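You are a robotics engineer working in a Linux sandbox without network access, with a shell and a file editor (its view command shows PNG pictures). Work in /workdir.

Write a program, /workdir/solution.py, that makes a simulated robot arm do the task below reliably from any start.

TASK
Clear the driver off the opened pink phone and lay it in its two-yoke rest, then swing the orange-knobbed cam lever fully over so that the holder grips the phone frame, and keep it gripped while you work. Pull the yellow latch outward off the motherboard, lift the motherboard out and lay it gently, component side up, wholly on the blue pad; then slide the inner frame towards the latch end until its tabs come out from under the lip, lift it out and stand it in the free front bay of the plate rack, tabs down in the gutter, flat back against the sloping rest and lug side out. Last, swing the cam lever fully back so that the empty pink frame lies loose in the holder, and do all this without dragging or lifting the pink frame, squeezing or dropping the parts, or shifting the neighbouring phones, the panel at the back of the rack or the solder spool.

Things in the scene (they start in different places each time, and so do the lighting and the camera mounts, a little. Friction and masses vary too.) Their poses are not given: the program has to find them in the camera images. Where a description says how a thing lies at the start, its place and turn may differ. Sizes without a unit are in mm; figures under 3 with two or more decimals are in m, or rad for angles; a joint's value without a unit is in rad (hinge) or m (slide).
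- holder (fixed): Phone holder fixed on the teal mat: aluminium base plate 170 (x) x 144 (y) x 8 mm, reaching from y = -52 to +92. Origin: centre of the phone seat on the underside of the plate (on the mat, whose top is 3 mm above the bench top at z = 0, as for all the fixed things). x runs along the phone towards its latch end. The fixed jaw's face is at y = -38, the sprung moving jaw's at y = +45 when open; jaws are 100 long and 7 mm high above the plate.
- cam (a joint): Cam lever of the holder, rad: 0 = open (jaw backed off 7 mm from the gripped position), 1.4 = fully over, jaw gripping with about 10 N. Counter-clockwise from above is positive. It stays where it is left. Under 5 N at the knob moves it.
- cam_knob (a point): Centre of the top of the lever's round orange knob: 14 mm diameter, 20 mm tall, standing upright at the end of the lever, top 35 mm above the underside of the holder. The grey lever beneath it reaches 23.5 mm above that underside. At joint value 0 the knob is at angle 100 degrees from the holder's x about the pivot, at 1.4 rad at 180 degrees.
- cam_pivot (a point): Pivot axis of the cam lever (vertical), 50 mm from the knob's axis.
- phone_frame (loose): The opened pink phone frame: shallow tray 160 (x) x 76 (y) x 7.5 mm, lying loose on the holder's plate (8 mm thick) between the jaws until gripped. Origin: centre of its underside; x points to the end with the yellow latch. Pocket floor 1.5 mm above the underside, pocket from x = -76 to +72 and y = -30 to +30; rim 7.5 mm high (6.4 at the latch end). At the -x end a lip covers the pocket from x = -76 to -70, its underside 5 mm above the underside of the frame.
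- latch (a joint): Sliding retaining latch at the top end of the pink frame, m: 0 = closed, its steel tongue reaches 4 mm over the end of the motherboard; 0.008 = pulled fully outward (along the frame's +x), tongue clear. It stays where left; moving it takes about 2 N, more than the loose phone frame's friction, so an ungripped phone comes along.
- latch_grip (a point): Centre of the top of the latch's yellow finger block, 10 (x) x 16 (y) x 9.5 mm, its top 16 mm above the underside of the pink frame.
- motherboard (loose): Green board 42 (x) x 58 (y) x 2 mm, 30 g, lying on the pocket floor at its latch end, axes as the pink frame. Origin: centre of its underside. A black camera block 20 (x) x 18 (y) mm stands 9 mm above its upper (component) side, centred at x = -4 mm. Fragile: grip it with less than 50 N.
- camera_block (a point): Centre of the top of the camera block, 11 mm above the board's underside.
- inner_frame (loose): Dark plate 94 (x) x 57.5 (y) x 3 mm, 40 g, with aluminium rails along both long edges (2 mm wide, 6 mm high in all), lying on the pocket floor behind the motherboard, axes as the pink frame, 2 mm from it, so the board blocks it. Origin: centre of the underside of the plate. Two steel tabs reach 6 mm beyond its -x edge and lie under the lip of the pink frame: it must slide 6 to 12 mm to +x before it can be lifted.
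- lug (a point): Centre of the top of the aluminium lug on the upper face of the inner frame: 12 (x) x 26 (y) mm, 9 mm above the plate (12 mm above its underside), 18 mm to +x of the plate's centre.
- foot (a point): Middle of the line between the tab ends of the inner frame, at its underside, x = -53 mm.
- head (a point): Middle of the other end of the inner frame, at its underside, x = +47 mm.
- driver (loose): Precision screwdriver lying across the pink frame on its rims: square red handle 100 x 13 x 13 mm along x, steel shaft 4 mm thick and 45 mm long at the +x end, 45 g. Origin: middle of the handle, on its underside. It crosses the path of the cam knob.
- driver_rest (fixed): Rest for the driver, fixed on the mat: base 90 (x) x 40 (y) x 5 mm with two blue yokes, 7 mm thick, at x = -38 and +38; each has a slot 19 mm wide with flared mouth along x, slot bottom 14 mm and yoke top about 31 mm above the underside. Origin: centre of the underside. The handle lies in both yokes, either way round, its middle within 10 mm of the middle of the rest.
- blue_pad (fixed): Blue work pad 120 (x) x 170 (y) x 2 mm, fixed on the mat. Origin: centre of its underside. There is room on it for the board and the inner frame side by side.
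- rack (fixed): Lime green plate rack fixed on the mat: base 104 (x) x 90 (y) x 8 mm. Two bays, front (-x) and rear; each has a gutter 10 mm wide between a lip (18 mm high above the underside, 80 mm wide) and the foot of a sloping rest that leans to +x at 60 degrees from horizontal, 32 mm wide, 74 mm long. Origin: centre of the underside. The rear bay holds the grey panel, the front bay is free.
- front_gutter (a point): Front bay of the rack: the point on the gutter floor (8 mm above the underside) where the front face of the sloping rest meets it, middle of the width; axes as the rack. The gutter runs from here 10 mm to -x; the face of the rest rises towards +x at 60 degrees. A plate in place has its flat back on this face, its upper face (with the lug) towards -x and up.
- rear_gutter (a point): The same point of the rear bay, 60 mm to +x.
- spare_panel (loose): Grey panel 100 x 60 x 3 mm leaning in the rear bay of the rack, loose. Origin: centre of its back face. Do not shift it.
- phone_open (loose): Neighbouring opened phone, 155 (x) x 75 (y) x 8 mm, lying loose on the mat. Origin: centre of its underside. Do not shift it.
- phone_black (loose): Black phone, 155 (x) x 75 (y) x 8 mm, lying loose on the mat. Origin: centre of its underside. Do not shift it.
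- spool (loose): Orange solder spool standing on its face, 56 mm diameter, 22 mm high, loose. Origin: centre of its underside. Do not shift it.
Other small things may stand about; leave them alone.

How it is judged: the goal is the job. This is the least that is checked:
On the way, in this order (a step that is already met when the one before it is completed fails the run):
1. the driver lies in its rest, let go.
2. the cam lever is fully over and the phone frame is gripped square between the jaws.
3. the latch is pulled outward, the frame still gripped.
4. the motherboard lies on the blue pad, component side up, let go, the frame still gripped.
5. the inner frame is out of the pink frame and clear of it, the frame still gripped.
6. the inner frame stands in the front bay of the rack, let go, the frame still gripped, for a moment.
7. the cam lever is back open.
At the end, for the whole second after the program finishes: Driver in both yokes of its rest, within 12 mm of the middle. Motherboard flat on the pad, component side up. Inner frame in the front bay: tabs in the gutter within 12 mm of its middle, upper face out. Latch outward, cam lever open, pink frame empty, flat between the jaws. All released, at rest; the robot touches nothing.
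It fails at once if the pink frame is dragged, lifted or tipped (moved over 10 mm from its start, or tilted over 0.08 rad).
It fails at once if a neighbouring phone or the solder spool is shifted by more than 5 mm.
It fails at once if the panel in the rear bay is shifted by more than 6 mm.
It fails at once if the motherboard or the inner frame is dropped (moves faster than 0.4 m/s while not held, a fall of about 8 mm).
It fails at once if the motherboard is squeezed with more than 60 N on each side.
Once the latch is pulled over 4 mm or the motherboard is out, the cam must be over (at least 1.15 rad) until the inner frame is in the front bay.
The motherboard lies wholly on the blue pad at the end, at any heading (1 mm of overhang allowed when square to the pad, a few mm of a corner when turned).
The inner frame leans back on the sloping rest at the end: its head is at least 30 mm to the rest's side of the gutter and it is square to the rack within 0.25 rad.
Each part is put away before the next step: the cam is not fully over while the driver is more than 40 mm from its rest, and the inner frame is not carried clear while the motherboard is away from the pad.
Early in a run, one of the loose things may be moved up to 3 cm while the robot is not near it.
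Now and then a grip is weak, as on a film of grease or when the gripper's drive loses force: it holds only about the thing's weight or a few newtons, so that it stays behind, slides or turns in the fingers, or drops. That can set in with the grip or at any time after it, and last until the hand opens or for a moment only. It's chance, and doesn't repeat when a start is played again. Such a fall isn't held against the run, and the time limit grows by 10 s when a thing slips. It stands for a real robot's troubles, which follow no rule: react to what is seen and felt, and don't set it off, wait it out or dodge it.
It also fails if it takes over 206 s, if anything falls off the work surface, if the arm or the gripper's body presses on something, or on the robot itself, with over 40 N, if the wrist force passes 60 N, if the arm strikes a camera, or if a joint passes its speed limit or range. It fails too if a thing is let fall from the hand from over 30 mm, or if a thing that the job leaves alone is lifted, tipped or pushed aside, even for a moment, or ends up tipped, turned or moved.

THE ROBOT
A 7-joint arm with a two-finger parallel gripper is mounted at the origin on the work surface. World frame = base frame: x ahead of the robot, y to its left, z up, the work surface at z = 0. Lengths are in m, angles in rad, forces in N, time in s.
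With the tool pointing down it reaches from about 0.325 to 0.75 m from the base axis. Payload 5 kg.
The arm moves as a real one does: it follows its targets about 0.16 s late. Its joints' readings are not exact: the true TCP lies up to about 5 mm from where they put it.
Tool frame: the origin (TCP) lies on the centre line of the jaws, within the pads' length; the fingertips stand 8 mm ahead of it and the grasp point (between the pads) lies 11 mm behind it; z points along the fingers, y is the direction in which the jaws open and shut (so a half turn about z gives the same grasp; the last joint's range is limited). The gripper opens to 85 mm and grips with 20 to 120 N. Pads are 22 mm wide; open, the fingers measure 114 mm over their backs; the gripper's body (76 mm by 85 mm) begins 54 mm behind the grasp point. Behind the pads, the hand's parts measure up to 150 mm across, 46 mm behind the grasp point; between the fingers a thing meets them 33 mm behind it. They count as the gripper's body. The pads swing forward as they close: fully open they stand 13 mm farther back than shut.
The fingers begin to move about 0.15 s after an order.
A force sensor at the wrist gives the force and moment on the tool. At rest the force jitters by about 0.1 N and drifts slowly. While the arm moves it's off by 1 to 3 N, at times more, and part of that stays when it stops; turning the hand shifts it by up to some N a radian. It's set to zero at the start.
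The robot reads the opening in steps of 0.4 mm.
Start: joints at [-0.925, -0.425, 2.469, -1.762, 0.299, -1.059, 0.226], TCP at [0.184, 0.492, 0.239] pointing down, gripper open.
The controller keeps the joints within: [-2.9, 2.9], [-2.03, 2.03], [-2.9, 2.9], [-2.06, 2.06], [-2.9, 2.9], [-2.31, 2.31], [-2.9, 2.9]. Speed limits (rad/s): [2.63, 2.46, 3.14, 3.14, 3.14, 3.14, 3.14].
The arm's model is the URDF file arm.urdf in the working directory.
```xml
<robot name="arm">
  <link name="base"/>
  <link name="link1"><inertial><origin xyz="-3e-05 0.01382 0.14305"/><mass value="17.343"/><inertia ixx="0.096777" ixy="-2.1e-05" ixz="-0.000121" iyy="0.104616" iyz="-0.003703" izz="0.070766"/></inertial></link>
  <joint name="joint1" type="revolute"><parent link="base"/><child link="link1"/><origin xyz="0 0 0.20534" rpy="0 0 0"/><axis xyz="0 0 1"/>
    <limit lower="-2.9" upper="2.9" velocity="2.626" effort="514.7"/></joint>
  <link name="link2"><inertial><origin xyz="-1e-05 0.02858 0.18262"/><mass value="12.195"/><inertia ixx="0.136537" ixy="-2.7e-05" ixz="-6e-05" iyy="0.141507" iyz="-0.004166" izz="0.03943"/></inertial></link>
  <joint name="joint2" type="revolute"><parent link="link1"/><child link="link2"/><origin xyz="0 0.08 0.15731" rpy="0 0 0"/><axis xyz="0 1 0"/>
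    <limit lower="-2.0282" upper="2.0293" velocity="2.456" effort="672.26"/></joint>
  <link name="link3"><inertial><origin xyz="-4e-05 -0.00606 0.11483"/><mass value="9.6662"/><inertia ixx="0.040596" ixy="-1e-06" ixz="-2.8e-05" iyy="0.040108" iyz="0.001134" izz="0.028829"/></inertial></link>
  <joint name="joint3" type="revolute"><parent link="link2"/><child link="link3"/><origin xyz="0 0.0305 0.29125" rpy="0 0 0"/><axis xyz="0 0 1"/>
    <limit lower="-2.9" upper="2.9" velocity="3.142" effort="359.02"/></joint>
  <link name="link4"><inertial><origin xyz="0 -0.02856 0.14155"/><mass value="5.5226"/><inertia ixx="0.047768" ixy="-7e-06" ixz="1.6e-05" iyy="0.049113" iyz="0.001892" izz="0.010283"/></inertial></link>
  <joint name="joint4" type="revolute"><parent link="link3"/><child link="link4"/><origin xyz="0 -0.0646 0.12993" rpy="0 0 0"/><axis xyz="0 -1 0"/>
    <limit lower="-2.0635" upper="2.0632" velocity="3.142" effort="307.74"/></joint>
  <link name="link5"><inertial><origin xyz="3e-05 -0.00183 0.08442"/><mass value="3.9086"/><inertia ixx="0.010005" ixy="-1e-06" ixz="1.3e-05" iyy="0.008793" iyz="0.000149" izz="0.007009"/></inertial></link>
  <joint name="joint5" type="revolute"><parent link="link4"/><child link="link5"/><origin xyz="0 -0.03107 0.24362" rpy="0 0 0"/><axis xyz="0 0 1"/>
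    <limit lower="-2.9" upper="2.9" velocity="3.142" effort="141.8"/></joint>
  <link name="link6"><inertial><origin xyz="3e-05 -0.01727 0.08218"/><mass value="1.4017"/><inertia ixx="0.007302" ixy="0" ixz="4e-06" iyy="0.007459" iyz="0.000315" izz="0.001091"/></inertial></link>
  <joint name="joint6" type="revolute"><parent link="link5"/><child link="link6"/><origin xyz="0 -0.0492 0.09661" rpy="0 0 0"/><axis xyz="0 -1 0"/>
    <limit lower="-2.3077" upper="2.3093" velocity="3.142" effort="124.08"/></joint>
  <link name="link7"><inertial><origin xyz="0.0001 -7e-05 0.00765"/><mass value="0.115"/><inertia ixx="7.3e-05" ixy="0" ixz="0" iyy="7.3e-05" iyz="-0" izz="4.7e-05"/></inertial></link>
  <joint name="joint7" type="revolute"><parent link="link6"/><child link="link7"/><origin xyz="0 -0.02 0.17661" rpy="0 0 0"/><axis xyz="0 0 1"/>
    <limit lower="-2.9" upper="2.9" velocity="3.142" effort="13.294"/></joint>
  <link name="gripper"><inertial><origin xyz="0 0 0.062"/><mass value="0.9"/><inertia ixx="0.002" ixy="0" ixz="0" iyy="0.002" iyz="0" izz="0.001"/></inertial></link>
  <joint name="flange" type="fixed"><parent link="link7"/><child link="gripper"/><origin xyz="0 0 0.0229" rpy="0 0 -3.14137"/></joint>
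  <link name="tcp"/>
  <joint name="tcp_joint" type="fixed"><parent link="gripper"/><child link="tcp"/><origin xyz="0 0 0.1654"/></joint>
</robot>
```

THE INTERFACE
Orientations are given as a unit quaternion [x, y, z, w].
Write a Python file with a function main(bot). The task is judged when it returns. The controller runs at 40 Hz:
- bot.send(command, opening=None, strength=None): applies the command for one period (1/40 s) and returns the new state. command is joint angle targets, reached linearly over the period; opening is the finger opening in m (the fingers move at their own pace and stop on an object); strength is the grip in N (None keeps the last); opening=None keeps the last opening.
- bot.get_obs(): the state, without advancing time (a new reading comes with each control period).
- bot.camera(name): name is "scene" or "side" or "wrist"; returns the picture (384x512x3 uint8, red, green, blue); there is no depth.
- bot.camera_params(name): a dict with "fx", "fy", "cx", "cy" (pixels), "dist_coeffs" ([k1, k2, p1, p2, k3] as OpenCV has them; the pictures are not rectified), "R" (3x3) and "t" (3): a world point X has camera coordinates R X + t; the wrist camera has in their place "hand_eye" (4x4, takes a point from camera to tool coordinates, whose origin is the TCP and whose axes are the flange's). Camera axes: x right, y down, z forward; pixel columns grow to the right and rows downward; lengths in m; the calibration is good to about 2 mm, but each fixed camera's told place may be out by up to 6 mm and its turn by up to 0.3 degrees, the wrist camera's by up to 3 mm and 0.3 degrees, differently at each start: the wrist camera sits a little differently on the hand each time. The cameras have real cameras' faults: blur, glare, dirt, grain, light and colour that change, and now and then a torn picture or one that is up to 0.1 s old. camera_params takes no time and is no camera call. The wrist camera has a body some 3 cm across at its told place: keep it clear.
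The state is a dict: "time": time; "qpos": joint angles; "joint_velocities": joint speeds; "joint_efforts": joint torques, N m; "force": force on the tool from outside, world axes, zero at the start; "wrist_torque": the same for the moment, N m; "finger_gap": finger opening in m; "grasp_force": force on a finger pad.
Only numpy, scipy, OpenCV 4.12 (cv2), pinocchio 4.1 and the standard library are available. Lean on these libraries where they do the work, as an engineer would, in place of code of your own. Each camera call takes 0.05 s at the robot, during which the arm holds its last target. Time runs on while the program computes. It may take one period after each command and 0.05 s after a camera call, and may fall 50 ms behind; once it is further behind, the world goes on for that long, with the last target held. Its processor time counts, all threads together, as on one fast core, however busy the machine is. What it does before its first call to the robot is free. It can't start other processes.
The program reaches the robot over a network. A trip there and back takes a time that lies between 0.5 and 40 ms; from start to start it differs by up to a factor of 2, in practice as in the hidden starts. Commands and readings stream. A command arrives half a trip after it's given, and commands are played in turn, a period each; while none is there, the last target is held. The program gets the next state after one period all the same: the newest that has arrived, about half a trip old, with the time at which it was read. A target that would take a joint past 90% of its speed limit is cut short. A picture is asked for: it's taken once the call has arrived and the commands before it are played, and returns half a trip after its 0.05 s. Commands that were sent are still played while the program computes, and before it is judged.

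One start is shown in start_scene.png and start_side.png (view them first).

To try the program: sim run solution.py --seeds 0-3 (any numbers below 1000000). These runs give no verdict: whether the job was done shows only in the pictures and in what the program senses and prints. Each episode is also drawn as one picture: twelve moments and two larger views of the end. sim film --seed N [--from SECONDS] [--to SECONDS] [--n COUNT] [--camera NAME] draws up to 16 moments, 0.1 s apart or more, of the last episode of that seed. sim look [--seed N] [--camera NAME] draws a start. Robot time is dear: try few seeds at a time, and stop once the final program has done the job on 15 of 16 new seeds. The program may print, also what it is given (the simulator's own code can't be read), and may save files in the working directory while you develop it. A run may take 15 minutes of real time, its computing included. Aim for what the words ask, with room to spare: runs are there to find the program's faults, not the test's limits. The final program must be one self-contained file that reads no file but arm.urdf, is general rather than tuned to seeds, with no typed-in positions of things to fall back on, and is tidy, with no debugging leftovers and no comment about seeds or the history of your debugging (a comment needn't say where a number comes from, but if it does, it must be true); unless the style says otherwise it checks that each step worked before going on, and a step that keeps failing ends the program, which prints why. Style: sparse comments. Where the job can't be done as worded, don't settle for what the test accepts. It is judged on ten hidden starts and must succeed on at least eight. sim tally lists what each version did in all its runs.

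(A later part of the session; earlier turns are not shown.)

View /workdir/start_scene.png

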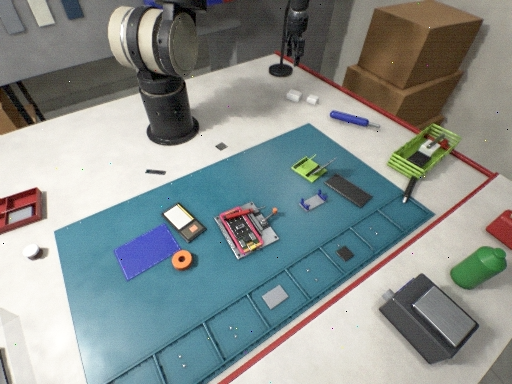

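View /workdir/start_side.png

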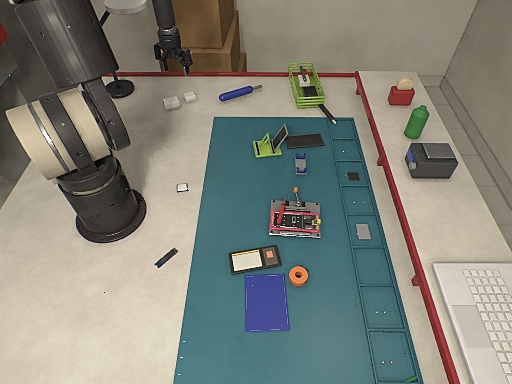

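```bash
cd /workdir; cat > dev/chk.py <<'E'
import re,sys,subprocess,cv2,numpy as np,glob,os
rows=[]
for blk in re.split(r'(?=^seed \d+: )',open(sys.argv[1]).read(),flags=re.M)[1:]:
    s=re.match(r'seed (\d+)',blk)[1];r=[]
    for k in('driver in its','motherboard on','inner frame in the'):
        m=re.search(r'([\d.]+) s  '+k,blk)
        if not m: r.append(np.zeros((240,320,3),np.uint8));continue
        t=float(m[1]);o=subprocess.run(f'sim film --seed {s} --from {t-.1:.1f} --to {t+.1:.1f} --n 2 --camera wrist',shell=True,capture_output=True,text=True).stdout
        im=cv2.imread(o.split()[-1]);h=im.shape[0];r.append(cv2.resize(im[:,:h*4//3],(320,240),interpolation=cv2.INTER_AREA))
    im=cv2.imread(max(glob.glob(f'pics/film_*_{s}.png'),key=os.path.getmtime));r.append(cv2.resize(im[675:],(640,240),interpolation=cv2.INTER_AREA));rows.append(np.hstack(r))
cv2.imwrite('dev/m.png',np.vstack(rows))
E
python3 dev/chk.py dev/f1.txt; sim tally | tail -9
```

View /workdir/dev/m.png

```text
version 7, dev/run.py: 1 runs, on seeds 0; peak wrist force 17 N, highest fall 0 mm, largest shift of a thing to be left alone 0 mm
version 8, dev/run.py: 1 runs, on seeds 0; peak wrist force 23 N, highest fall 0 mm, largest shift of a thing to be left alone 5 mm
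version 9, dev/run.py: 4 runs, on seeds 7,44,54-55; peak wrist force 20 N, highest fall 1 mm, largest shift of a thing to be left alone 5 mm
version 10, dev/run.py: 4 runs, on seeds 15,45,50,55; peak wrist force 21 N, highest fall 0 mm, largest shift of a thing to be left alone 4 mm
version 11, dev/run.py: 6 runs, on seeds 55,100-104; peak wrist force 20 N, highest fall 0 mm, largest shift of a thing to be left alone 5 mm
version 12, dev/run.py: 5 runs, on seeds 105-109; peak wrist force 21 N, highest fall 56 mm, largest shift of a thing to be left alone 7 mm
version 13, dev/run.py: 2 runs, on seeds 106-107; peak wrist force 18 N, highest fall 32 mm, largest shift of a thing to be left alone 3 mm
version 14, dev/run.py: 3 runs, on seeds 107,110-111; peak wrist force 20 N, highest fall 58 mm, largest shift of a thing to be left alone 5 mm
version 15, solution.py as it stands: 6 runs, on seeds 200-205; peak wrist force 19 N, highest fall 0 mm, largest shift of a thing to be left alone 5 mm
```

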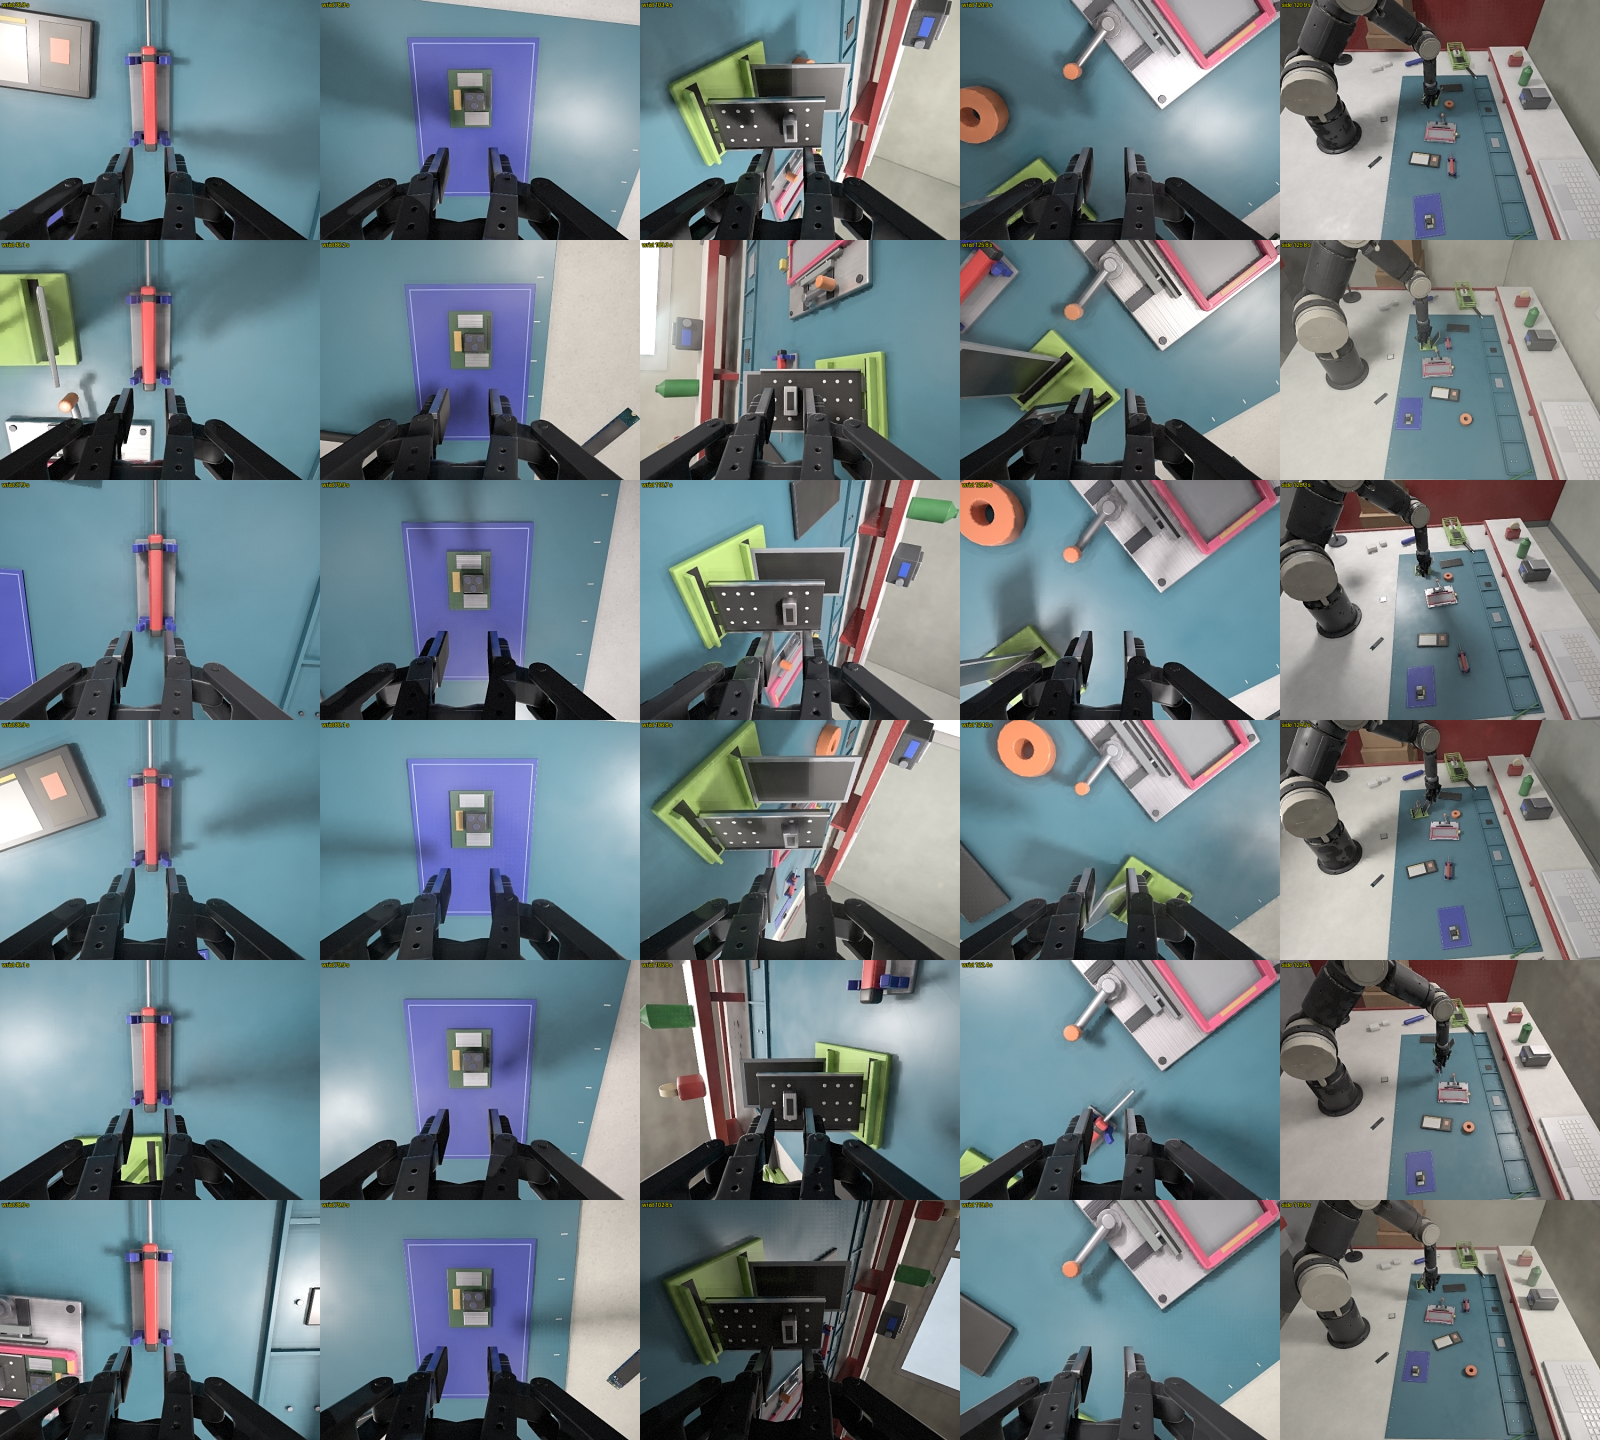

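```bash
cd /workdir; python3 - <<'E'
import sys,re;sys.path.append('dev')
from ed import *
s=open('dev/c_job.py').read()
s=rep(s,'''to the rack and its panel."""
        points = apply(self.rack, RACK_POINTS)''','''to the rack and what stands in it."""
        points = apply(self.rack, self.rack_points)''')
s=rep(s,"        self.latch_shut = 0.0\n","        self.latch_shut = 0.0\n        self.rack_points = RACK_POINTS\n")
s=rep(s,"                self.back_out()\n                return\n            self.say","                self.rack_points = FULL_RACK_POINTS\n                self.back_out()\n                return\n            self.say")
open('dev/c_job.py','w').write(s)
s=open('dev/models.py').read()
s=rep(s,"YOKE_POINTS =","""FULL_RACK_POINTS = np.vstack([RACK_POINTS,
                              apply(INNER_IN_RACK, lattice(range(-13, 48, 12), np.linspace(-29, 29, 7), (0, 6))),
                              apply(INNER_IN_RACK, lattice((12, 24), (-13, 0, 13), (12,)))])
YOKE_POINTS =""");open('dev/models.py','w').write(s)
s=open('dev/dry.py').read()
s=rep(s,"is not None,s.step))","is not None,s.step,s.job.rack_points))");s=rep(s,"rk,stp in b.log[::3]:","rk,stp,j.rack_points in b.log[::3]:");open('dev/dry.py','w').write(s)
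E
sh dev/build.sh solution.py dev/c_job.py; python3 dev/dry.py 600 | cut -c1-200 | tail -n +13; sed -n '1,420p' solution.py
```

```text
17 [] 5 put_inner_away 0.4 0.23 1.9 84 [ 0.49  0.03  0.42  0.29 -0.04  0.55  0.3 ] [((0.3), (0.13), 0.1), ((0.6), ([ 1.48,  1.12, -0.22, -1.72, -0.86, -1.16,  0.85]), (0.12), (0.13), 0.4)]
18 [] 3 put_inner_away 0.4 0.27 1.9 77 [ 0.48 -0.11  0.46 -0.37  0.1   0.52  0.2 ] [((0.0), (0.0), 0.0), ((0.0), ([-1.44,  0.83,  0.24, -1.85,  1.37, -0.87, -0.99]), (0.12), (0.22), 0.2)]
29 [] 4 put_inner_away 0.39 0.27 1.9 78 [ 0.56 -0.05  0.46 -0.33  0.12  0.55  0.26] [((0.0), (0.0), 0.0), ((0.0), ([-1.3 ,  0.85,  0.05, -1.88,  1.48, -0.99, -1.08]), (0.12), (0.23), 0.1)]
34 [] 5 put_inner_away 0.42 0.27 1.9 77 [ 0.61 -0.05  0.48 -0.39  0.2   0.64 -0.31] [((0.0), (0.0), 0.0), ((0.0), ([-1.43,  0.87,  0.29, -1.69,  1.19, -0.9 , -0.81]), (0.12), (0.16), 0.2)]
38 [] 5 put_inner_away 0.36 0.25 1.9 81 [ 0.5   0.09  0.44 -0.21 -0.02  0.57 -0.29] [((0.0), (0.0), 0.0), ((0.4), ([-1.13,  0.92, -0.13, -1.92,  1.39, -1.23, -1.03]), (0.12), (0.17), 0.3)]
43 [] 5 put_inner_away 0.41 0.25 1.9 78 [ 0.59 -0.08  0.44  0.33 -0.23  0.56 -0.28] [((0.0), (0.0), 0.0), ((0.2), ([ 1.59,  1.12, -0.39, -1.81, -0.96, -0.85,  1.  ]), (0.12), (0.14), 0.4)]
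47 [] 4 put_inner_away 0.4 0.25 1.9 77 [ 0.47  0.12  0.46  0.41 -0.24  0.55 -0.18] [((0.0), (0.0), 0.0), ((0.2), ([ 1.5 ,  1.17, -0.29, -1.5 , -0.9 , -1.04,  0.82]), (0.12), (0.12), 0.3)]
50 [] 4 put_inner_away 0.42 0.25 1.9 80 [ 0.6   0.03  0.43  0.35 -0.23  0.65  0.25] [((0.0), (0.0), 0.0), ((0.2), ([ 1.63,  1.15, -0.41, -1.74, -0.87, -0.88,  0.93]), (0.12), (0.13), 0.4)]
70 [] 4 put_inner_away 0.42 0.24 1.9 78 [ 0.58 -0.03  0.53  0.3  -0.15  0.52 -0.24] [((0.0), (0.0), 0.0), ((0.4), ([ 1.37,  1.18, -0.36, -1.62, -0.95, -0.94,  0.8 ]), (0.12), (0.15), 0.3)]
73 [] -4 put_inner_away 0.37 0.2 1.9 78 [ 0.51 -0.04  0.42  0.2   0.18  0.53 -0.19] [((0.0), (0.0), 0.0), ((0.8), ([ 1.7 ,  1.32, -0.55, -1.92, -0.7 , -0.79,  0.78]), (0.12), (0.12), 0.4)]
78 [] 4 put_inner_away 0.42 0.24 1.9 78 [ 0.62  0.02  0.45  0.33 -0.06  0.63 -0.22] [((0.0), (0.0), 0.1), ((0.4), ([ 1.53,  1.13, -0.34, -1.74, -0.96, -0.95,  0.89]), (0.12), (0.14), 0.4)]
82 [] 5 put_inner_away 0.42 0.25 1.9 80 [ 0.61 -0.06  0.46  0.42 -0.14  0.59  0.25] [((0.0), (0.0), 0.0), ((0.2), ([ 1.57,  1.19, -0.39, -1.56, -0.91, -0.91,  0.82]), (0.12), (0.14), 0.3)]
86 [] 4 put_inner_away 0.35 0.27 1.9 86 [ 0.62  0.05  0.53 -0.24  0.16  0.54 -0.36] [((0.0), (0.0), 0.0), ((0.0), ([-0.94,  0.87, -0.13, -1.94,  1.77, -1.05, -1.17]), (0.12), (0.3), 0.3)]
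91 [] 5 put_inner_away 0.4 0.27 1.9 76 [ 0.55 -0.06  0.39 -0.42 -0.06  0.59 -0.23] [((0.0), (0.0), 0.0), ((0.0), ([-1.56,  0.83,  0.18, -1.87,  1.42, -0.91, -1.03]), (0.12), (0.2), 0.2)]
95 [] 5 put_inner_away 0.36 0.26 1.9 77 [ 0.54  0.03  0.44 -0.27  0.04  0.58 -0.27] [((0.3), (0.0), 0.1), ((0.2), ([-1.19,  0.88, -0.12, -1.91,  1.45, -1.16, -1.07]), (0.12), (0.19), 0.3)]
103 [] 5 put_inner_away 0.41 0.27 1.9 78 [ 0.51 -0.08  0.39 -0.42  0.08  0.57  0.21] [((0.0), (0.0), 0.0), ((0.0), ([-1.62,  0.84,  0.28, -1.78,  1.19, -0.93, -0.89]), (0.12), (0.17), 0.3)]
108 [] 5 put_inner_away 0.42 0.27 1.9 79 [ 0.63 -0.06  0.42 -0.37  0.18  0.64 -0.25] [((0.0), (0.0), 0.0), ((0.0), ([-1.51,  0.84,  0.25, -1.81,  1.21, -0.94, -0.93]), (0.12), (0.17), 0.3)]
112 [] 4 put_inner_away 0.37 0.27 1.9 83 [ 0.6   0.09  0.4  -0.31  0.17  0.53 -0.34] [((0.3), (0.0), 0.1), ((0.0), ([-1.3 ,  0.89, -0.13, -1.89,  1.42, -1.17, -1.16]), (0.12), (0.2), 0.3)]
114 [] 4 put_inner_away 0.42 0.25 1.9 79 [ 0.51  0.14  0.4   0.43 -0.05  0.54 -0.22] [((0.0), (0.0), 0.0), ((0.2), ([ 1.71,  1.14, -0.38, -1.72, -0.96, -0.88,  0.94]), (0.12), (0.14), 0.3)]
119 [] 4 put_inner_away 0.41 0.26 1.9 77 [ 0.58  0.09  0.53 -0.2   0.03  0.54  0.35] [((0.0), (0.0), 0.0), ((0.4), ([-1.14,  0.86,  0.19, -1.85,  1.34, -0.98, -0.83]), (0.12), (0.18), 0.4)]
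123 [] 3 put_inner_away 0.4 0.27 1.9 79 [ 0.47 -0.05  0.42 -0.39  0.22  0.59  0.22] [((0.0), (0.0), 0.0), ((0.0), ([-1.55,  0.86,  0.28, -1.7 ,  1.1 , -0.99, -0.83]), (0.12), (0.16), 0.2)]
125 [] 2 put_inner_away 0.4 0.27 1.9 78 [ 0.51 -0.1   0.38 -0.36  0.14  0.58  0.26] [((0.0), (0.0), 0.0), ((0.0), ([-1.48,  0.85,  0.06, -1.86,  1.3 , -1.07, -1.07]), (0.12), (0.18), 0.2)]
127 [] 3 put_inner_away 0.42 0.2 1.9 79 [ 0.6  -0.03  0.46  0.28  0.2   0.54 -0.37] [((0.0), (0.0), 0.0), ((0.8), ([ 1.42,  1.18, -0.24, -1.72, -0.97, -1.15,  0.82]), (0.12), (0.14), 0.3)]
130 [] 5 put_inner_away 0.42 0.27 1.9 78 [ 0.62  0.01  0.45 -0.39  0.16  0.63 -0.25] [((0.0), (0.0), 0.0), ((0.0), ([-1.5 ,  0.85,  0.29, -1.76,  1.22, -0.9 , -0.88]), (0.12), (0.17), 0.2)]
133 [] -3 put_inner_away 0.42 0.2 1.9 84 [ 0.55 -0.02  0.5   0.25  0.17  0.62  0.31] [((0.0), (0.0), 0.0), ((0.8), ([ 1.34,  1.18, -0.27, -1.74, -1.03, -1.1 ,  0.83]), (0.12), (0.15), 0.3)]
156 [] -6 put_inner_away 0.39 0.2 1.9 79 [ 0.47  0.02  0.41  0.26  0.16  0.53 -0.32] [((0.0), (0.0), 0.0), ((0.8), ([ 1.51,  1.14, -0.21, -1.82, -0.88, -1.17,  0.89]), (0.12), (0.14), 0.3)]
159 [] 2 put_inner_away 0.35 0.26 1.9 78 [ 0.63 -0.03  0.39 -0.27  0.02  0.53 -0.19] [((0.0), (0.0), 0.0), ((0.2), ([-1.23,  0.91, -0.21, -1.93,  1.43, -1.25, -1.13]), (0.12), (0.17), 0.4)]
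160 [] 5 put_inner_away 0.36 0.26 1.9 76 [ 0.56 -0.02  0.51 -0.28 -0.08  0.58  0.2 ] [((0.0), (0.0), 0.0), ((0.2), ([-1.12,  0.86, -0.02, -1.93,  1.65, -1.01, -1.04]), (0.12), (0.25), 0.2)]
161 [] 2 put_inner_away 0.42 0.2 1.9 78 [ 0.58 -0.05  0.5   0.23  0.15  0.64 -0.31] [((0.0), (0.0), 0.0), ((0.8), ([ 1.32,  1.17, -0.26, -1.78, -1.05, -1.09,  0.86]), (0.12), (0.15), 0.3)]
165 [] 4 put_inner_away 0.42 0.27 1.9 80 [ 0.6   0.11  0.41 -0.36  0.26  0.54  0.34] [((0.0), (0.0), 0.0), ((0.0), ([-1.52,  0.85,  0.25, -1.75,  1.12, -1.01, -0.89]), (0.12), (0.15), 0.2)]
171 [] 5 put_inner_away 0.42 0.24 1.9 78 [ 0.59  0.03  0.54  0.33 -0.06  0.55 -0.34] [((0.0), (0.0), 0.0), ((0.4), ([ 1.36,  1.17, -0.37, -1.65, -1.07, -0.88,  0.83]), (0.12), (0.17), 0.4)]
192 [] 5 put_inner_away 0.42 0.27 1.9 78 [ 0.56 -0.02  0.44 -0.41  0.24  0.62 -0.24] [((0.0), (0.0), 0.0), ((0.0), ([-1.49,  0.89,  0.29, -1.6 ,  1.07, -0.99, -0.75]), (0.12), (0.15), 0.3)]
197 [] 5 put_inner_away 0.4 0.24 1.9 78 [ 0.59  0.06  0.41  0.34  0.02  0.62 -0.22] [((0.0), (0.0), 0.1), ((0.4), ([ 1.65,  1.1 , -0.34, -1.86, -0.98, -0.92,  0.97]), (0.12), (0.15), 0.4)]
203 [] 4 put_inner_away 0.42 0.27 1.9 78 [ 0.52 -0.09  0.44 -0.41  0.06  0.54  0.2 ] [((0.0), (0.0), 0.0), ((0.0), ([-1.55,  0.83,  0.33, -1.81,  1.29, -0.83, -0.91]), (0.12), (0.2), 0.2)]
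208 [] 4 put_inner_away 0.41 0.27 1.9 79 [ 0.62 -0.05  0.39 -0.4   0.02  0.55 -0.38] [((0.0), (0.0), 0.0), ((0.0), ([-1.53,  0.84,  0.14, -1.86,  1.36, -0.97, -1.03]), (0.12), (0.19), 0.2)]
211 [] 4 put_inner_away 0.41 0.27 1.9 76 [ 0.52 -0.06  0.44 -0.44  0.22  0.61 -0.2 ] [((0.0), (0.0), 0.0), ((0.0), ([-1.49,  0.92,  0.27, -1.52,  1.05, -1.02, -0.7 ]), (0.12), (0.13), 0.2)]
221 [] 4 put_inner_away 0.37 0.26 1.9 80 [ 0.54  0.03  0.39 -0.27  0.07  0.57 -0.38] [((0.0), (0.0), 0.0), ((0.2), ([-1.29,  0.89, -0.12, -1.89,  1.33, -1.21, -1.08]), (0.12), (0.17), 0.3)]
228 [] 4 put_inner_away 0.36 0.27 1.9 79 [ 0.59  0.03  0.46 -0.29  0.15  0.58 -0.17] [((0.0), (0.0), 0.1), ((0.0), ([-1.14,  0.88, -0.13, -1.91,  1.59, -1.11, -1.16]), (0.12), (0.25), 0.3)]
242 [] -3 put_inner_away 0.38 0.2 1.9 80 [ 0.47 -0.    0.39  0.25  0.09  0.55  0.24] [((0.0), (0.0), 0.0), ((0.8), ([ 1.52,  1.14, -0.19, -1.78, -0.8 , -1.23,  0.88]), (0.12), (0.13), 0.3)]
257 [] 1 put_inner_away 0.42 0.2 1.9 79 [ 0.57 -0.04  0.41  0.25  0.08  0.59 -0.22] [((0.0), (0.0), 0.1), ((0.8), ([ 1.49,  1.17, -0.22, -1.74, -0.81, -1.22,  0.84]), (0.12), (0.13), 0.4)]
266 [] 5 put_inner_away 0.39 0.27 1.9 78 [ 0.61 -0.05  0.51 -0.32  0.1   0.64  0.23] [((0.0), (0.0), 0.0), ((0.0), ([-1.25,  0.83,  0.13, -1.89,  1.58, -0.88, -1.08]), (0.12), (0.27), 0.2)]
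274 [] 5 put_inner_away 0.42 0.25 1.9 79 [ 0.53  0.06  0.48  0.41 -0.12  0.62  0.31] [((0.0), (0.0), 0.0), ((0.2), ([ 1.55,  1.2 , -0.44, -1.61, -0.96, -0.81,  0.85]), (0.12), (0.15), 0.3)]
276 [] 5 put_inner_away 0.39 0.23 1.9 80 [ 0.47 -0.03  0.41  0.27 -0.03  0.57  0.33] [((0.0), (0.0), 0.0), ((0.6), ([ 1.54,  1.13, -0.28, -1.78, -0.82, -1.1 ,  0.87]), (0.12), (0.13), 0.3)]
282 [] 4 put_inner_away 0.4 0.25 1.9 79 [ 0.49  0.07  0.4   0.38 -0.19  0.63  0.33] [((0.0), (0.0), 0.0), ((0.2), ([ 1.64,  1.11, -0.33, -1.72, -0.91, -0.96,  0.95]), (0.12), (0.12), 0.4)]
283 [] 5 put_inner_away 0.4 0.27 1.9 79 [ 0.51  0.    0.51 -0.29  0.21  0.62  0.3 ] [((0.0), (0.0), 0.0), ((0.0), ([-1.2 ,  0.84,  0.09, -1.87,  1.5 , -0.94, -1.06]), (0.12), (0.27), 0.2)]
288 [] 5 put_inner_away 0.42 0.27 1.9 79 [ 0.55  0.06  0.39 -0.43  0.12  0.57 -0.34] [((0.0), (0.0), 0.0), ((0.0), ([-1.58,  0.87,  0.25, -1.69,  1.14, -0.98, -0.84]), (0.12), (0.14), 0.2)]
290 [] 1 put_inner_away 0.39 0.21 1.9 79 [ 0.47 -0.04  0.39  0.25  0.23  0.62  0.18] [((0.0), (0.0), 0.0), ((0.8), ([ 1.63,  1.17, -0.31, -1.91, -0.87, -1.04,  0.91]), (0.12), (0.12), 0.3)]
292 [] 3 put_inner_away 0.38 0.26 1.9 77 [ 0.52  0.06  0.45 -0.21  0.03  0.59  0.28] [((0.0), (0.0), 0.0), ((0.4), ([-1.18,  0.89,  0.  , -1.89,  1.3 , -1.16, -0.95]), (0.12), (0.17), 0.3)]
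308 [] 2 put_inner_away 0.39 0.21 1.9 83 [ 0.61 -0.03  0.42  0.25  0.24  0.53  0.32] [((0.3), (0.0), 0.1), ((0.8), ([ 1.57,  1.18, -0.33, -1.9 , -0.93, -1.01,  0.91]), (0.12), (0.13), 0.4)]
311 [] 5 put_inner_away 0.42 0.27 1.9 79 [ 0.56  0.05  0.41 -0.39  0.25  0.6  -0.37] [((0.0), (0.0), 0.0), ((0.0), ([-1.53,  0.87,  0.24, -1.68,  1.07, -1.04, -0.84]), (0.12), (0.14), 0.3)]
320 [] 4 put_inner_away 0.42 0.27 1.9 80 [ 0.62  0.08  0.39 -0.38  0.19  0.62 -0.17] [((0.0), (0.0), 0.0), ((0.0), ([-1.56,  0.85,  0.23, -1.77,  1.14, -1.01, -0.91]), (0.12), (0.16), 0.3)]
341 [] -3 put_inner_away 0.42 0.2 1.9 80 [0.54 0.01 0.39 0.26 0.11 0.53 0.29] [((0.3), (0.0), 0.1), ((0.8), ([ 1.53,  1.17, -0.23, -1.73, -0.79, -1.22,  0.83]), (0.12), (0.13), 0.3)]
351 [] 5 put_inner_away 0.4 0.27 1.9 77 [ 0.52 -0.05  0.46 -0.36  0.24  0.62 -0.31] [((0.0), (0.0), 0.0), ((0.0), ([-1.43,  0.85,  0.27, -1.74,  1.19, -0.93, -0.86]), (0.12), (0.16), 0.2)]
363 [] 5 put_inner_away 0.4 0.26 1.9 76 [ 0.63 -0.05  0.5  -0.31 -0.24  0.65 -0.28] [((0.0), (0.0), 0.0), ((0.4), ([-1.3 ,  0.86,  0.16, -1.86,  1.45, -0.96, -0.86]), (0.12), (0.2), 0.2)]
374 [] 3 put_inner_away 0.39 0.27 1.9 77 [ 0.54 -0.1   0.45 -0.35 -0.11  0.59 -0.34] [((0.0), (0.13), 0.1), ((0.2), ([-1.39,  0.84,  0.13, -1.88,  1.43, -0.96, -0.95]), (0.12), (0.21), 0.2)]
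378 [] 5 put_inner_away 0.4 0.26 1.9 77 [ 0.6   0.05  0.42 -0.27 -0.04  0.53  0.28] [((0.0), (0.0), 0.0), ((0.4), ([-1.39,  0.87,  0.13, -1.86,  1.18, -1.11, -0.87]), (0.12), (0.16), 0.3)]
387 [] 5 put_inner_away 0.4 0.27 1.9 77 [ 0.52  0.    0.48 -0.3   0.21  0.62 -0.27] [((0.0), (0.13), 0.1), ((0.0), ([-1.28,  0.83,  0.14, -1.87,  1.43, -0.94, -1.04]), (0.12), (0.21), 0.1)]
391 [] -1 put_inner_away 0.4 0.2 1.9 81 [ 0.5  -0.04  0.43  0.25  0.21  0.61  0.38] [((0.0), (0.0), 0.0), ((0.8), ([ 1.54,  1.17, -0.31, -1.87, -0.93, -1.04,  0.89]), (0.12), (0.15), 0.3)]
400 [] -4 put_inner_away 0.36 0.2 1.9 77 [ 0.48 -0.03  0.4   0.2   0.23  0.54 -0.26] [((0.0), (0.0), 0.0), ((0.8), ([ 1.87,  1.46, -0.69, -1.93, -0.44, -0.65,  0.61]), (0.12), (0.09), 0.4)]
404 [] 5 put_inner_away 0.42 0.24 1.9 77 [ 0.54 -0.03  0.46  0.28 -0.24  0.55 -0.36] [((0.0), (0.0), 0.0), ((0.4), ([ 1.42,  1.12, -0.27, -1.68, -0.87, -1.08,  0.87]), (0.12), (0.13), 0.2)]
408 [] 5 put_inner_away 0.41 0.27 1.9 79 [ 0.5  -0.06  0.47 -0.36  0.09  0.65  0.28] [((0.0), (0.0), 0.0), ((0.0), ([-1.41,  0.83,  0.23, -1.86,  1.43, -0.85, -1.  ]), (0.12), (0.25), 0.1)]
410 [] 5 put_inner_away 0.41 0.27 1.9 76 [ 0.54 -0.05  0.55 -0.31  0.15  0.55 -0.2 ] [((0.0), (0.0), 0.0), ((0.0), ([-1.3 ,  0.83,  0.34, -1.86,  1.51, -0.73, -1.01]), (0.12), (0.28), 0.2)]
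426 [] 4 put_inner_away 0.42 0.25 1.9 78 [ 0.49  0.1   0.45  0.37 -0.26  0.59 -0.18] [((0.0), (0.0), 0.0), ((0.2), ([ 1.51,  1.12, -0.3 , -1.65, -0.94, -0.99,  0.91]), (0.12), (0.12), 0.2)]
427 [] 5 put_inner_away 0.42 0.27 1.9 80 [ 0.62  0.05  0.41 -0.41  0.19  0.53 -0.22] [((0.0), (0.0), 0.0), ((0.0), ([-1.55,  0.87,  0.27, -1.69,  1.11, -0.98, -0.82]), (0.12), (0.15), 0.2)]
429 [] 5 put_inner_away 0.37 0.27 1.9 78 [ 0.47  0.06  0.47 -0.26  0.23  0.63  0.19] [((0.0), (0.0), 0.0), ((0.0), ([-1.12,  0.87, -0.09, -1.91,  1.54, -1.09, -1.15]), (0.12), (0.21), 0.1)]
438 [] 5 put_inner_away 0.35 0.24 1.9 79 [ 0.62  0.06  0.4  -0.21 -0.18  0.56 -0.37] [((0.0), (0.0), 0.0), ((0.6), ([-1.24,  0.96, -0.09, -1.91,  1.27, -1.29, -0.99]), (0.12), (0.16), 0.4)]
444 [] 4 put_inner_away 0.4 0.25 1.9 77 [ 0.48  0.07  0.47  0.33 -0.25  0.63  0.21] [((0.0), (0.0), 0.0), ((0.2), ([ 1.55,  1.16, -0.44, -1.74, -0.92, -0.81,  0.93]), (0.12), (0.14), 0.3)]
449 [] -2 put_driver_away 0.36 0.26 1.9 83 [ 0.55 -0.03  0.5  -0.25 -0.01  0.57 -0.37] [((0.0), (0.0), 0.0), ((0.2), ([-1.06,  0.87, -0.08, -1.93,  1.63, -1.06, -1.06]), (0.12), (0.24), 0.2)]
465 [] 0 put_inner_away 0.42 0.2 1.9 78 [ 0.59 -0.01  0.56  0.26  0.25  0.61 -0.29] [((0.0), (0.0), 0.0), ((0.8), ([ 1.26,  1.19, -0.3 , -1.72, -1.19, -1.02,  0.84]), (0.12), (0.18), 0.4)]
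466 [] 5 put_inner_away 0.4 0.24 1.9 77 [ 0.51  0.04  0.44  0.31 -0.03  0.61 -0.29] [((0.0), (0.0), 0.0), ((0.4), ([ 1.58,  1.11, -0.37, -1.86, -1.  , -0.87,  0.97]), (0.12), (0.15), 0.3)]
467 [] 0 put_inner_away 0.4 0.2 1.9 83 [ 0.49 -0.07  0.44  0.23  0.09  0.58  0.27] [((0.3), (0.0), 0.0), ((0.8), ([ 1.42,  1.16, -0.24, -1.78, -0.89, -1.15,  0.85]), (0.12), (0.14), 0.3)]
480 [] 4 put_inner_away 0.37 0.27 1.9 80 [ 0.54 -0.01  0.38 -0.3   0.21  0.53  0.34] [((0.0), (0.0), 0.0), ((0.0), ([-1.33,  0.88, -0.12, -1.88,  1.36, -1.19, -1.17]), (0.12), (0.16), 0.2)]
486 [] 4 put_inner_away 0.42 0.28 1.9 77 [ 0.63 -0.1   0.53 -0.44  0.21  0.55  0.21] [((0.0), (0.0), 0.0), ((0.0), ([-1.35,  0.94,  0.29, -1.45,  1.1 , -0.92, -0.62]), (0.12), (0.14), 0.2)]
496 [] 5 put_inner_away 0.37 0.26 1.9 78 [ 0.56  0.1   0.45 -0.22  0.17  0.6  -0.21] [((0.0), (0.0), 0.0), ((0.2), ([-1.14,  0.88, -0.09, -1.9 ,  1.38, -1.17, -1.06]), (0.12), (0.18), 0.2)]
497 [] 4 put_inner_away 0.4 0.2 1.9 80 [ 0.51 -0.04  0.39  0.27  0.16  0.65  0.25] [((0.0), (0.0), 0.0), ((0.8), ([ 1.58,  1.18, -0.26, -1.75, -0.8 , -1.18,  0.83]), (0.12), (0.13), 0.3)]
513 [] 5 put_inner_away 0.41 0.25 1.9 77 [ 0.51  0.02  0.41  0.36 -0.21  0.58 -0.18] [((0.0), (0.0), 0.0), ((0.2), ([ 1.61,  1.1 , -0.32, -1.75, -0.93, -0.95,  0.98]), (0.12), (0.13), 0.3)]
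516 [] 5 put_inner_away 0.38 0.26 1.9 76 [ 0.47 -0.06  0.39 -0.31 -0.2   0.64 -0.2 ] [((0.0), (0.0), 0.0), ((0.4), ([-1.45,  0.88,  0.05, -1.89,  1.27, -1.13, -0.93]), (0.12), (0.17), 0.2)]
540 [] 5 put_inner_away 0.42 0.24 1.9 83 [ 0.53 -0.01  0.49  0.3  -0.23  0.61  0.31] [((0.55), (0.38), 0.7), ((0.4), ([ 1.37,  1.15, -0.27, -1.6 , -0.9 , -1.08,  0.82]), (0.12), (0.13), 0.2)]
544 [] 4 put_inner_away 0.38 0.27 1.9 79 [ 0.61 -0.01  0.46 -0.31  0.15  0.62 -0.34] [((0.0), (0.0), 0.0), ((0.0), ([-1.25,  0.85,  0.01, -1.89,  1.5 , -1.02, -1.1 ]), (0.12), (0.23), 0.1)]
545 [] 5 put_inner_away 0.42 0.27 1.9 77 [ 0.59 -0.05  0.45 -0.44  0.17  0.56 -0.18] [((0.0), (0.0), 0.0), ((0.0), ([-1.49,  0.9 ,  0.29, -1.59,  1.11, -0.95, -0.74]), (0.12), (0.15), 0.3)]
< truncated lines 81-191 >
...------------------------------- arm

class Kinematics:
    def __init__(self):
        self.model = pin.buildModelFromUrdf("arm.urdf")
        self.data = self.model.createData()
        self.tcp = self.model.getFrameId("tcp")

    def forward(self, q):
        pin.framesForwardKinematics(self.model, self.data, q)
        return self.data.oMf[self.tcp].homogeneous.copy()

    def inverse(self, T, q, relax=0):
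        """Solve from q; `relax` iterations also ease the posture away from the limits."""
        q = q.copy()
        for i in range(relax + 25):
            C = self.forward(q)
            error = np.r_[T[:3, 3] - C[:3, 3], pin.log3(T[:3, :3] @ C[:3, :3].T)]
            if i >= relax and np.abs(error).max() < 1e-6:
                break
            J = pin.computeFrameJacobian(self.model, self.data, q, self.tcp, pin.LOCAL_WORLD_ALIGNED)
            freedom = np.clip((Q_LIMIT - np.abs(q) - 0.02) / 0.1, 1e-2, 1.0) ** 2 if i >= relax else np.ones(7)
            Jw = J.T * freedom[:, None]
            J_inv = Jw @ np.linalg.inv(J @ Jw + 1e-7 * np.eye(6))
            step = J_inv @ error
            if i < relax:
                pull = np.sign(q) * np.maximum(np.abs(q) - Q_LIMIT + 0.2, 0)
                pull[2] += 0.04 * q[2]
                step -= 1.5 * (pull - J_inv @ (J @ pull))
            q += step * min(1.0, 0.2 / (np.abs(step).max() + 1e-12))
        lowest = min(self.data.oMi[joint].translation[2] for joint in range(3, 7))
        if np.abs(error).max() > 2e-4 or (np.abs(q) > Q_LIMIT - 0.012).any() or lowest < LOWEST_JOINT:
            return None
        return q

    def follow(self, q, T, steps=8):
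        """Joints at the end of a straight move from q to T, or None if it cannot be made."""
        start = self.forward(q)
        for s in np.linspace(0, 1, steps + 1)[1:]:
            q = self.inverse(blend(start, T, s), q)
            if q is None:
                break
        return q

    def posture(self, T):
        """Joints for a hand pointing about downward, elbow up, from which it can also reach the bench."""
        q = Q_READY.copy()
        q[0] = np.arctan2(T[1, 3], T[0, 3])
        q[6] = last_joint(T)
        q = self.inverse(at_height(upright(T), 0.015), q, relax=30)
        return None if q is None else self.follow(q, T, 4)

    def in_easy_reach(self, T):
        q = self.posture(T)
        return q is not None and q[3] < -0.4


def last_joint(T):
    """Roughly the last joint's angle with the hand pointing down at T."""
    return wrap(np.arctan2(T[1, 3], T[0, 3]) + 0.1 - heading_of(T))


def tip_reach(gap):
    """How far the fingertips stand ahead of the TCP at this opening."""
    return (np.sqrt(57.15 ** 2 - (gap / MM / 2 - 5.7) ** 2) - 48.9) * MM


def hand_clearance(T, gap, points):
    """Rough distance from the hand at T, with its camera, to the nearest of the points."""
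    x, y, z = apply(inv(T), points).T / MM
    g = gap / MM / 2
    half_x = np.interp(-z, [28, 36], [12, 20])
    half_y = np.interp(-z, [-8, 10, 28, 40, 76, 105, 125], [g + 8, g + 15, g + 17, g + 33, 63 + g / 3, 63 + g / 3, 44])
    fingers = np.linalg.norm(np.maximum([np.abs(x) - half_x, np.abs(y) - half_y, z - 8], 0), axis=0)
    body = np.linalg.norm(np.maximum([np.hypot(x, y) - 46, z + 62], 0), axis=0)
    camera = np.linalg.norm([x - 77, y - 8, z + 135], axis=0) - 28
    return min(fingers.min(), body.min(), camera.min()) * MM


class Arm:
    def __init__(self, bot, kin):
        self.bot, self.kin = bot, kin
        self.state = bot.get_obs()
        self.q = np.array(self.state["qpos"])
        self.opening, self.strength = 0.085, 20.0
        self.held_width = None
        self.forces = deque([np.array(self.state["force"])] * 20, maxlen=20)
        self.free_force = self.force()

    @property
    def pose(self):
        return self.kin.forward(self.q)

    @property
    def measured(self):
        return self.kin.forward(np.array(self.state["qpos"]))

    @property
    def gap(self):
        return self.state["finger_gap"]

    @property
    def grip_is_weak(self):
        return self.state["grasp_force"] < 0.6 * self.strength

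    def force(self):
        return np.mean(list(self.forces)[-2:], axis=0)

    def force_rise(self):
        """Force gained in the last third of a second, which leaves out the sensor's drift."""
        return self.force() - np.mean(list(self.forces)[:12], axis=0)

    def send(self, q):
        self.q = q
        self.state = self.bot.send(q, self.opening, self.strength)
        self.forces.append(np.array(self.state["force"]))
        if self.held_width and self.gap < self.held_width - 4 * MM:
            self.held_width, self.opening = None, self.held_width + 10 * MM
            raise Setback("it slipped out of the fingers")

    def step(self, T):
        """Send the hand to a pose close by, in more than one period if the joints need it."""
        start, q = self.q, self.kin.inverse(T, self.q)
        if q is None or np.abs(q - start).max() > 0.15:
            raise Setback("the arm cannot follow the path")
        periods = int(np.abs(q - start).max() / (1.6 * DT)) + 1
        for i in range(periods):
            self.send(start + (q - start) * (i + 1) / periods)

    def wait(self, duration):
        for _ in range(round(duration / DT)):
            self.send(self.q)

    def settle(self, tolerance=0.6 * MM):
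        """Wait until the hand stands still near its target."""
        goal, recent = self.pose, deque(maxlen=5)
        for _ in range(50):
            self.send(self.q)
            recent.append(self.measured)
            drift, error = (np.dot(separation(recent[-1], T), (1, 0.1)) for T in (recent[0], goal))
            if len(recent) == 5 and drift < 0.25 * MM and error < tolerance:
                break

    def swing(self, *knots, gentle=False):
        """One smooth move in the joints through the given postures."""
        knots = np.array([self.q, *knots])
        angles = np.abs(np.diff(knots, axis=0)).max(1)
        distances = np.linalg.norm(np.diff([self.kin.forward(q)[:3, 3] for q in knots], axis=0), axis=1)
        progress = np.r_[0, np.cumsum(np.hypot(angles, 3 * distances) + 1e-6)]
        path = PchipInterpolator(progress / progress[-1], knots)
        rate, acceleration = (0.7, 0.45) if gentle else (1.0, 1.1)
        turning = np.abs(path(np.linspace(0, 1, 100), 1)).max() / rate
        for s in ease(max(0.3, turning, np.sqrt(turning), np.sqrt(5.8 * distances.sum() / acceleration))):
            self.send(path(s))
        self.free_force = self.force()

    def line(self, T, acceleration=0.3):
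        """Straight move, slow enough not to overshoot; backs off if it runs into something."""
        start = self.pose
        distance, angle = separation(start, T)
        if distance + angle < 1e-4:
            return
        trail = deque([self.q], maxlen=12)
        for s in ease(max(0.2, np.sqrt(5.8 * distance / acceleration), 1.5 * np.sqrt(angle), angle / 0.8)):
            self.step(blend(start, T, s))
            trail.append(self.q)
            against = start[:3, 3] - T[:3, 3]
            if min(self.force_rise() @ against, (self.force() - self.free_force) @ against) > 14 * distance:
                for q in list(trail)[-3::-3] + [trail[0]]:
                    self.send(q)
                raise Setback("the hand ran into something")

    def feel(self, path, length, speed=3.0, threshold=3.0):
        """Creep along path(mm travelled) until something resists; returns where, or None."""
        self.settle(1.5 * MM)
        start_force, s, last_alarm = self.force(), 0.0, -np.inf
        while s < length + 0.2 * speed:
            s += speed * DT
            here = path(min(s, length))
            self.step(here)
            ahead = (path(min(s, length) + 1)[:3, 3] - here[:3, 3]) / MM
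            rise, total = -self.force_rise() @ ahead, (start_force - self.force()) @ ahead
            if rise < threshold and total < threshold + 5:
                continue
            late = (here[:3, 3] - self.measured[:3, 3]) @ ahead / MM
            s = min(s, length) - late
            trigger, peak = self.force(), 0.0
            for back in [1.2] * 4 + [0.3] * 10:
                self.step(shift(*(-(late + back) * ahead)) @ here)
                peak = max(peak, (trigger - self.force()) @ ahead)
            self.forces.extend([self.force()] * 20)
            # The arm runs late, so a real contact goes on building up; sensor noise does not.
            if peak > 1.5 or total >= threshold + 5 or abs(s - last_alarm) < 0.7:
                return s
            last_alarm = s
        return None

    def touch(self, direction, length, speed=3.0, threshold=3.0):
        start = self.pose
        return self.feel(lambda s: shift(*(direction * s)) @ start, length, speed, threshold)

    def fingers_still(self):
        self.wait(0.25)
        gaps = deque(maxlen=5)
        for _ in range(80):
            self.send(self.q)
            gaps.append(self.gap)
            if len(gaps) == 5 and np.ptp(gaps) < 0.5 * MM:
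                break

    def grip(self, width):
        """Close lightly, rising a hair because the pads swing forward as they bite."""
        self.opening, self.strength = 0.0, 20.0
        self.step(self.pose @ shift(z=-0.3))
        self.fingers_still()
        if abs(self.gap - width) > 3 * MM:
            raise Setback(f"the fingers closed to {self.gap / MM:.0f} mm instead of {width / MM:.0f} mm")
        self.held_width = width

    def release(self, opening):
        self.held_width, self.opening = None, opening
        self.fingers_still()


# ---------------------------------------------------------------- edge models

# Colour contrasts: RGB weights that are higher inside an outline than outside it.
BRIGHT = np.array([0.4, 0.35, 0.25])
DARK = -BRIGHT
METAL = np.array([1.0, 0.0, -0.4])
RED = np.array([1.0, -1.0, 0.0])
YELLOW = np.array([0.5, 0.5, -1.0])
ORANGE = np.array([1.0, 0.0, -1.0])
LIME = np.array([0.4, 0.6, -0.9])
BLUE = np.array([0.0, -1.0, 0.8])
GREEN = np.array([-1.2, 2.0, -1.2])


def edge(a, b, z, colour, pitch=4.0, drop=0.0):
    """Rows of point, outward normal, colour, depth of the side face; the inside is left of a->b."""
    a, b = np.array(a, float), np.array(b, float)
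    length = np.linalg.norm(b - a)
    count = max(2, round(length / pitch))
    along = (b - a) / length
    return np.array([np.r_[(a + along * s) * MM, z * MM, along[1], -along[0], 0, colour, drop * MM]
                     for s in (np.arange(count) + 0.5) * length / count])


def box(x0, x1, y0, y1, z, colour, pitch=4.0, drop=0.0):
    c = [(x0, y0), (x1, y0), (x1, y1), (x0, y1)]
    return np.vstack([edge(c[i - 1], c[i], z, colour, pitch, drop) for i in range(4)])


def disc(x, y, radius, z, colour, count, drop=0.0):
    return np.array([np.r_[np.array([x + radius * np.cos(a), y + radius * np.sin(a), z]) * MM,
                           np.cos(a), np.sin(a), 0, colour, drop * MM]
                     for a in np.arange(count) * 2 * np.pi / count])


def moved(model, T):
    model = model.copy()
    model[:, :3] += T[:3, 3]
    return model


def lattice(xs, ys, zs):
    return np.array([(x, y, z) for x in xs for y in ys for z in zs]) * MM


HOLDER = np.vstack([box(-85, 85, -52, 92, 8, METAL, 6)]
                   + [disc(x, y, 4.1, 9, DARK, 8) for x in (-76, 76) for y in (-44.6, 84.6)])
PHONE = np.vstack([edge((-72, -38), (72, -38), 7, RED, 6, 7), edge((72, 38), (-72, 38), 7, RED, 6, 7),
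                   edge((68, -30), (-68, -30), 7.5, RED, 6), edge((-68, 30), (68, 30), 7.5, RED, 6),
                   edge((-80, 32), (-80, -32), 7, RED, 4, 7), edge((-70, -28), (-70, 28), 7.5, RED, 4, 2.5),
                   edge((72, 28), (72, 14), 6.4, ORANGE), edge((72, -14), (72, -28), 6.4, ORANGE),
                   edge((80, 14), (80, 28), 6.4, ORANGE), edge((80, -28), (80, -14), 6.4, ORANGE)])
KNOB = disc(0, 0, 6.7, 33, ORANGE, 24, 10)
LATCH = box(-5, 5, -8, 8, 16, YELLOW, 2, 8)
PAD = box(-60, 60, -85, 85, 2, BLUE, 8)
REST = np.vstack([edge((-33 * s, -20 * s), (33 * s, -20 * s), 5, METAL) for s in (-1, 1)]
                 + [edge((45 * s, -18 * s), (45 * s, 18 * s), 5, METAL, 7) for s in (-1, 1)]
                 + [edge((x + 3.5 * s, -9 * s), (x + 3.5 * s, 9 * s), 14, BLUE, 3, 9)
                    for x in (-38, 38) for s in (-1, 1)])
RACK = np.vstack([edge((-52, -45), (52, -45), 8, LIME, 5, 8), edge((52, 45), (-52, 45), 8, LIME, 5, 8),
                  edge((-52, 45), (-52, -45), 8, LIME, 4, 8),
                  edge((52, -45), (52, -35), 8, LIME, 3, 8), edge((52, 35), (52, 45), 8, LIME, 3, 8),
                  edge((-34.3, -40), (-34.3, 40), 8, DARK, 4), edge((16, 40), (16, -40), 10, DARK, 6)]
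                 + [edge((x + 4 * s, 40 * s), (x - 4 * s, 40 * s), 8, DARK, 3) for x in (-39, 21) for s in (-1, 1)])
DRIVER = np.vstack([edge((-41, -6.2), (35, -6.2), 12, RED, 4, 11), edge((35, 6.2), (-41, 6.2), 12, RED, 4, 11),
                    edge((-42, 5), (-42, -5), 13, RED, 1.5), edge((36, -5), (36, 5), 13, RED, 1.5),
                    box(42.3, 49.3, -5.8, 5.8, 12.5, RED, 2.5)])
INNER = np.vstack([box(12, 24, -13, 13, 12, BRIGHT, 3), box(15, 21, -8, 8, 12, DARK, 3),
                   edge((-45, 26.75), (45, 26.75), 6, BRIGHT, 6), edge((45, -26.75), (-45, -26.75), 6, BRIGHT, 6)]
                  + [disc(x, y, 1.8, 3.3, BRIGHT, 4) for x in (-38, -26, -14, 33) for y in (-17, 0, 17)])
BOARD = np.vstack([box(-18, 6, 12, 26, 3.5, BRIGHT, 3), box(-12, 12, -26.5, -13.5, 3.5, BRIGHT, 3),
                   box(9.5, 16.5, -10, 10, 3, ORANGE, 3), box(-21, 21, -29, 29, 2, GREEN, 6),
                   box(-14, 6, -9, 9, 11, -GREEN, 5, 9)])
INNER_IN_PHONE = shift(-21, 0, 1.5)
BOARD_IN_PHONE = shift(49.2, 0, 1.5)
FULL_PHONE = np.vstack([PHONE, moved(INNER, INNER_IN_PHONE), moved(BOARD, BOARD_IN_PHONE)])

CAM_PIVOT = shift(10, 80.5)
CAM_ZERO = np.radians(100)
CAM_OVER = 1.4
LATCH_SHUT = 80.0
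INNER_FREE = -12.5
SLOPE = turn(y=-np.radians(60))
FRONT_BAY = shift(-34, 0, 8) @ SLOPE
INNER_IN_RACK = FRONT_BAY @ shift(53)
RACK_POINTS = np.vstack([apply(FRONT_BAY, lattice((0, 25, 50, 74), (-16, 0, 16), (0,))),
                         apply(shift(60) @ FRONT_BAY, lattice((40, 60, 75, 88, 100), range(-30, 31, 10), (0, 3))),
                         lattice((-48,), range(-40, 41, 20), (18,))])
FULL_RACK_POINTS = np.vstack([RACK_POINTS,
                              apply(INNER_IN_RACK, lattice(range(-13, 48, 12), np.linspace(-29, 29, 7), (0, 6))),
                              apply(INNER_IN_RACK, lattice((12, 24), (-13, 0, 13), (12,)))])
YOKE_POINTS = lattice((-41.5, -34.5, 34.5, 41.5), (-19, -12, 12, 19), (22, 31))
DRIVER_POINTS = lattice(range(-50, 96, 12), (-7, 7), (0,))
BOARD_POINTS = lattice((-21, 0, 21), (-29, -10, 10, 29), (0,))
INNER_POINTS = lattice(range(-53, 48, 20), (-29, -10, 10, 29), (0,))
```

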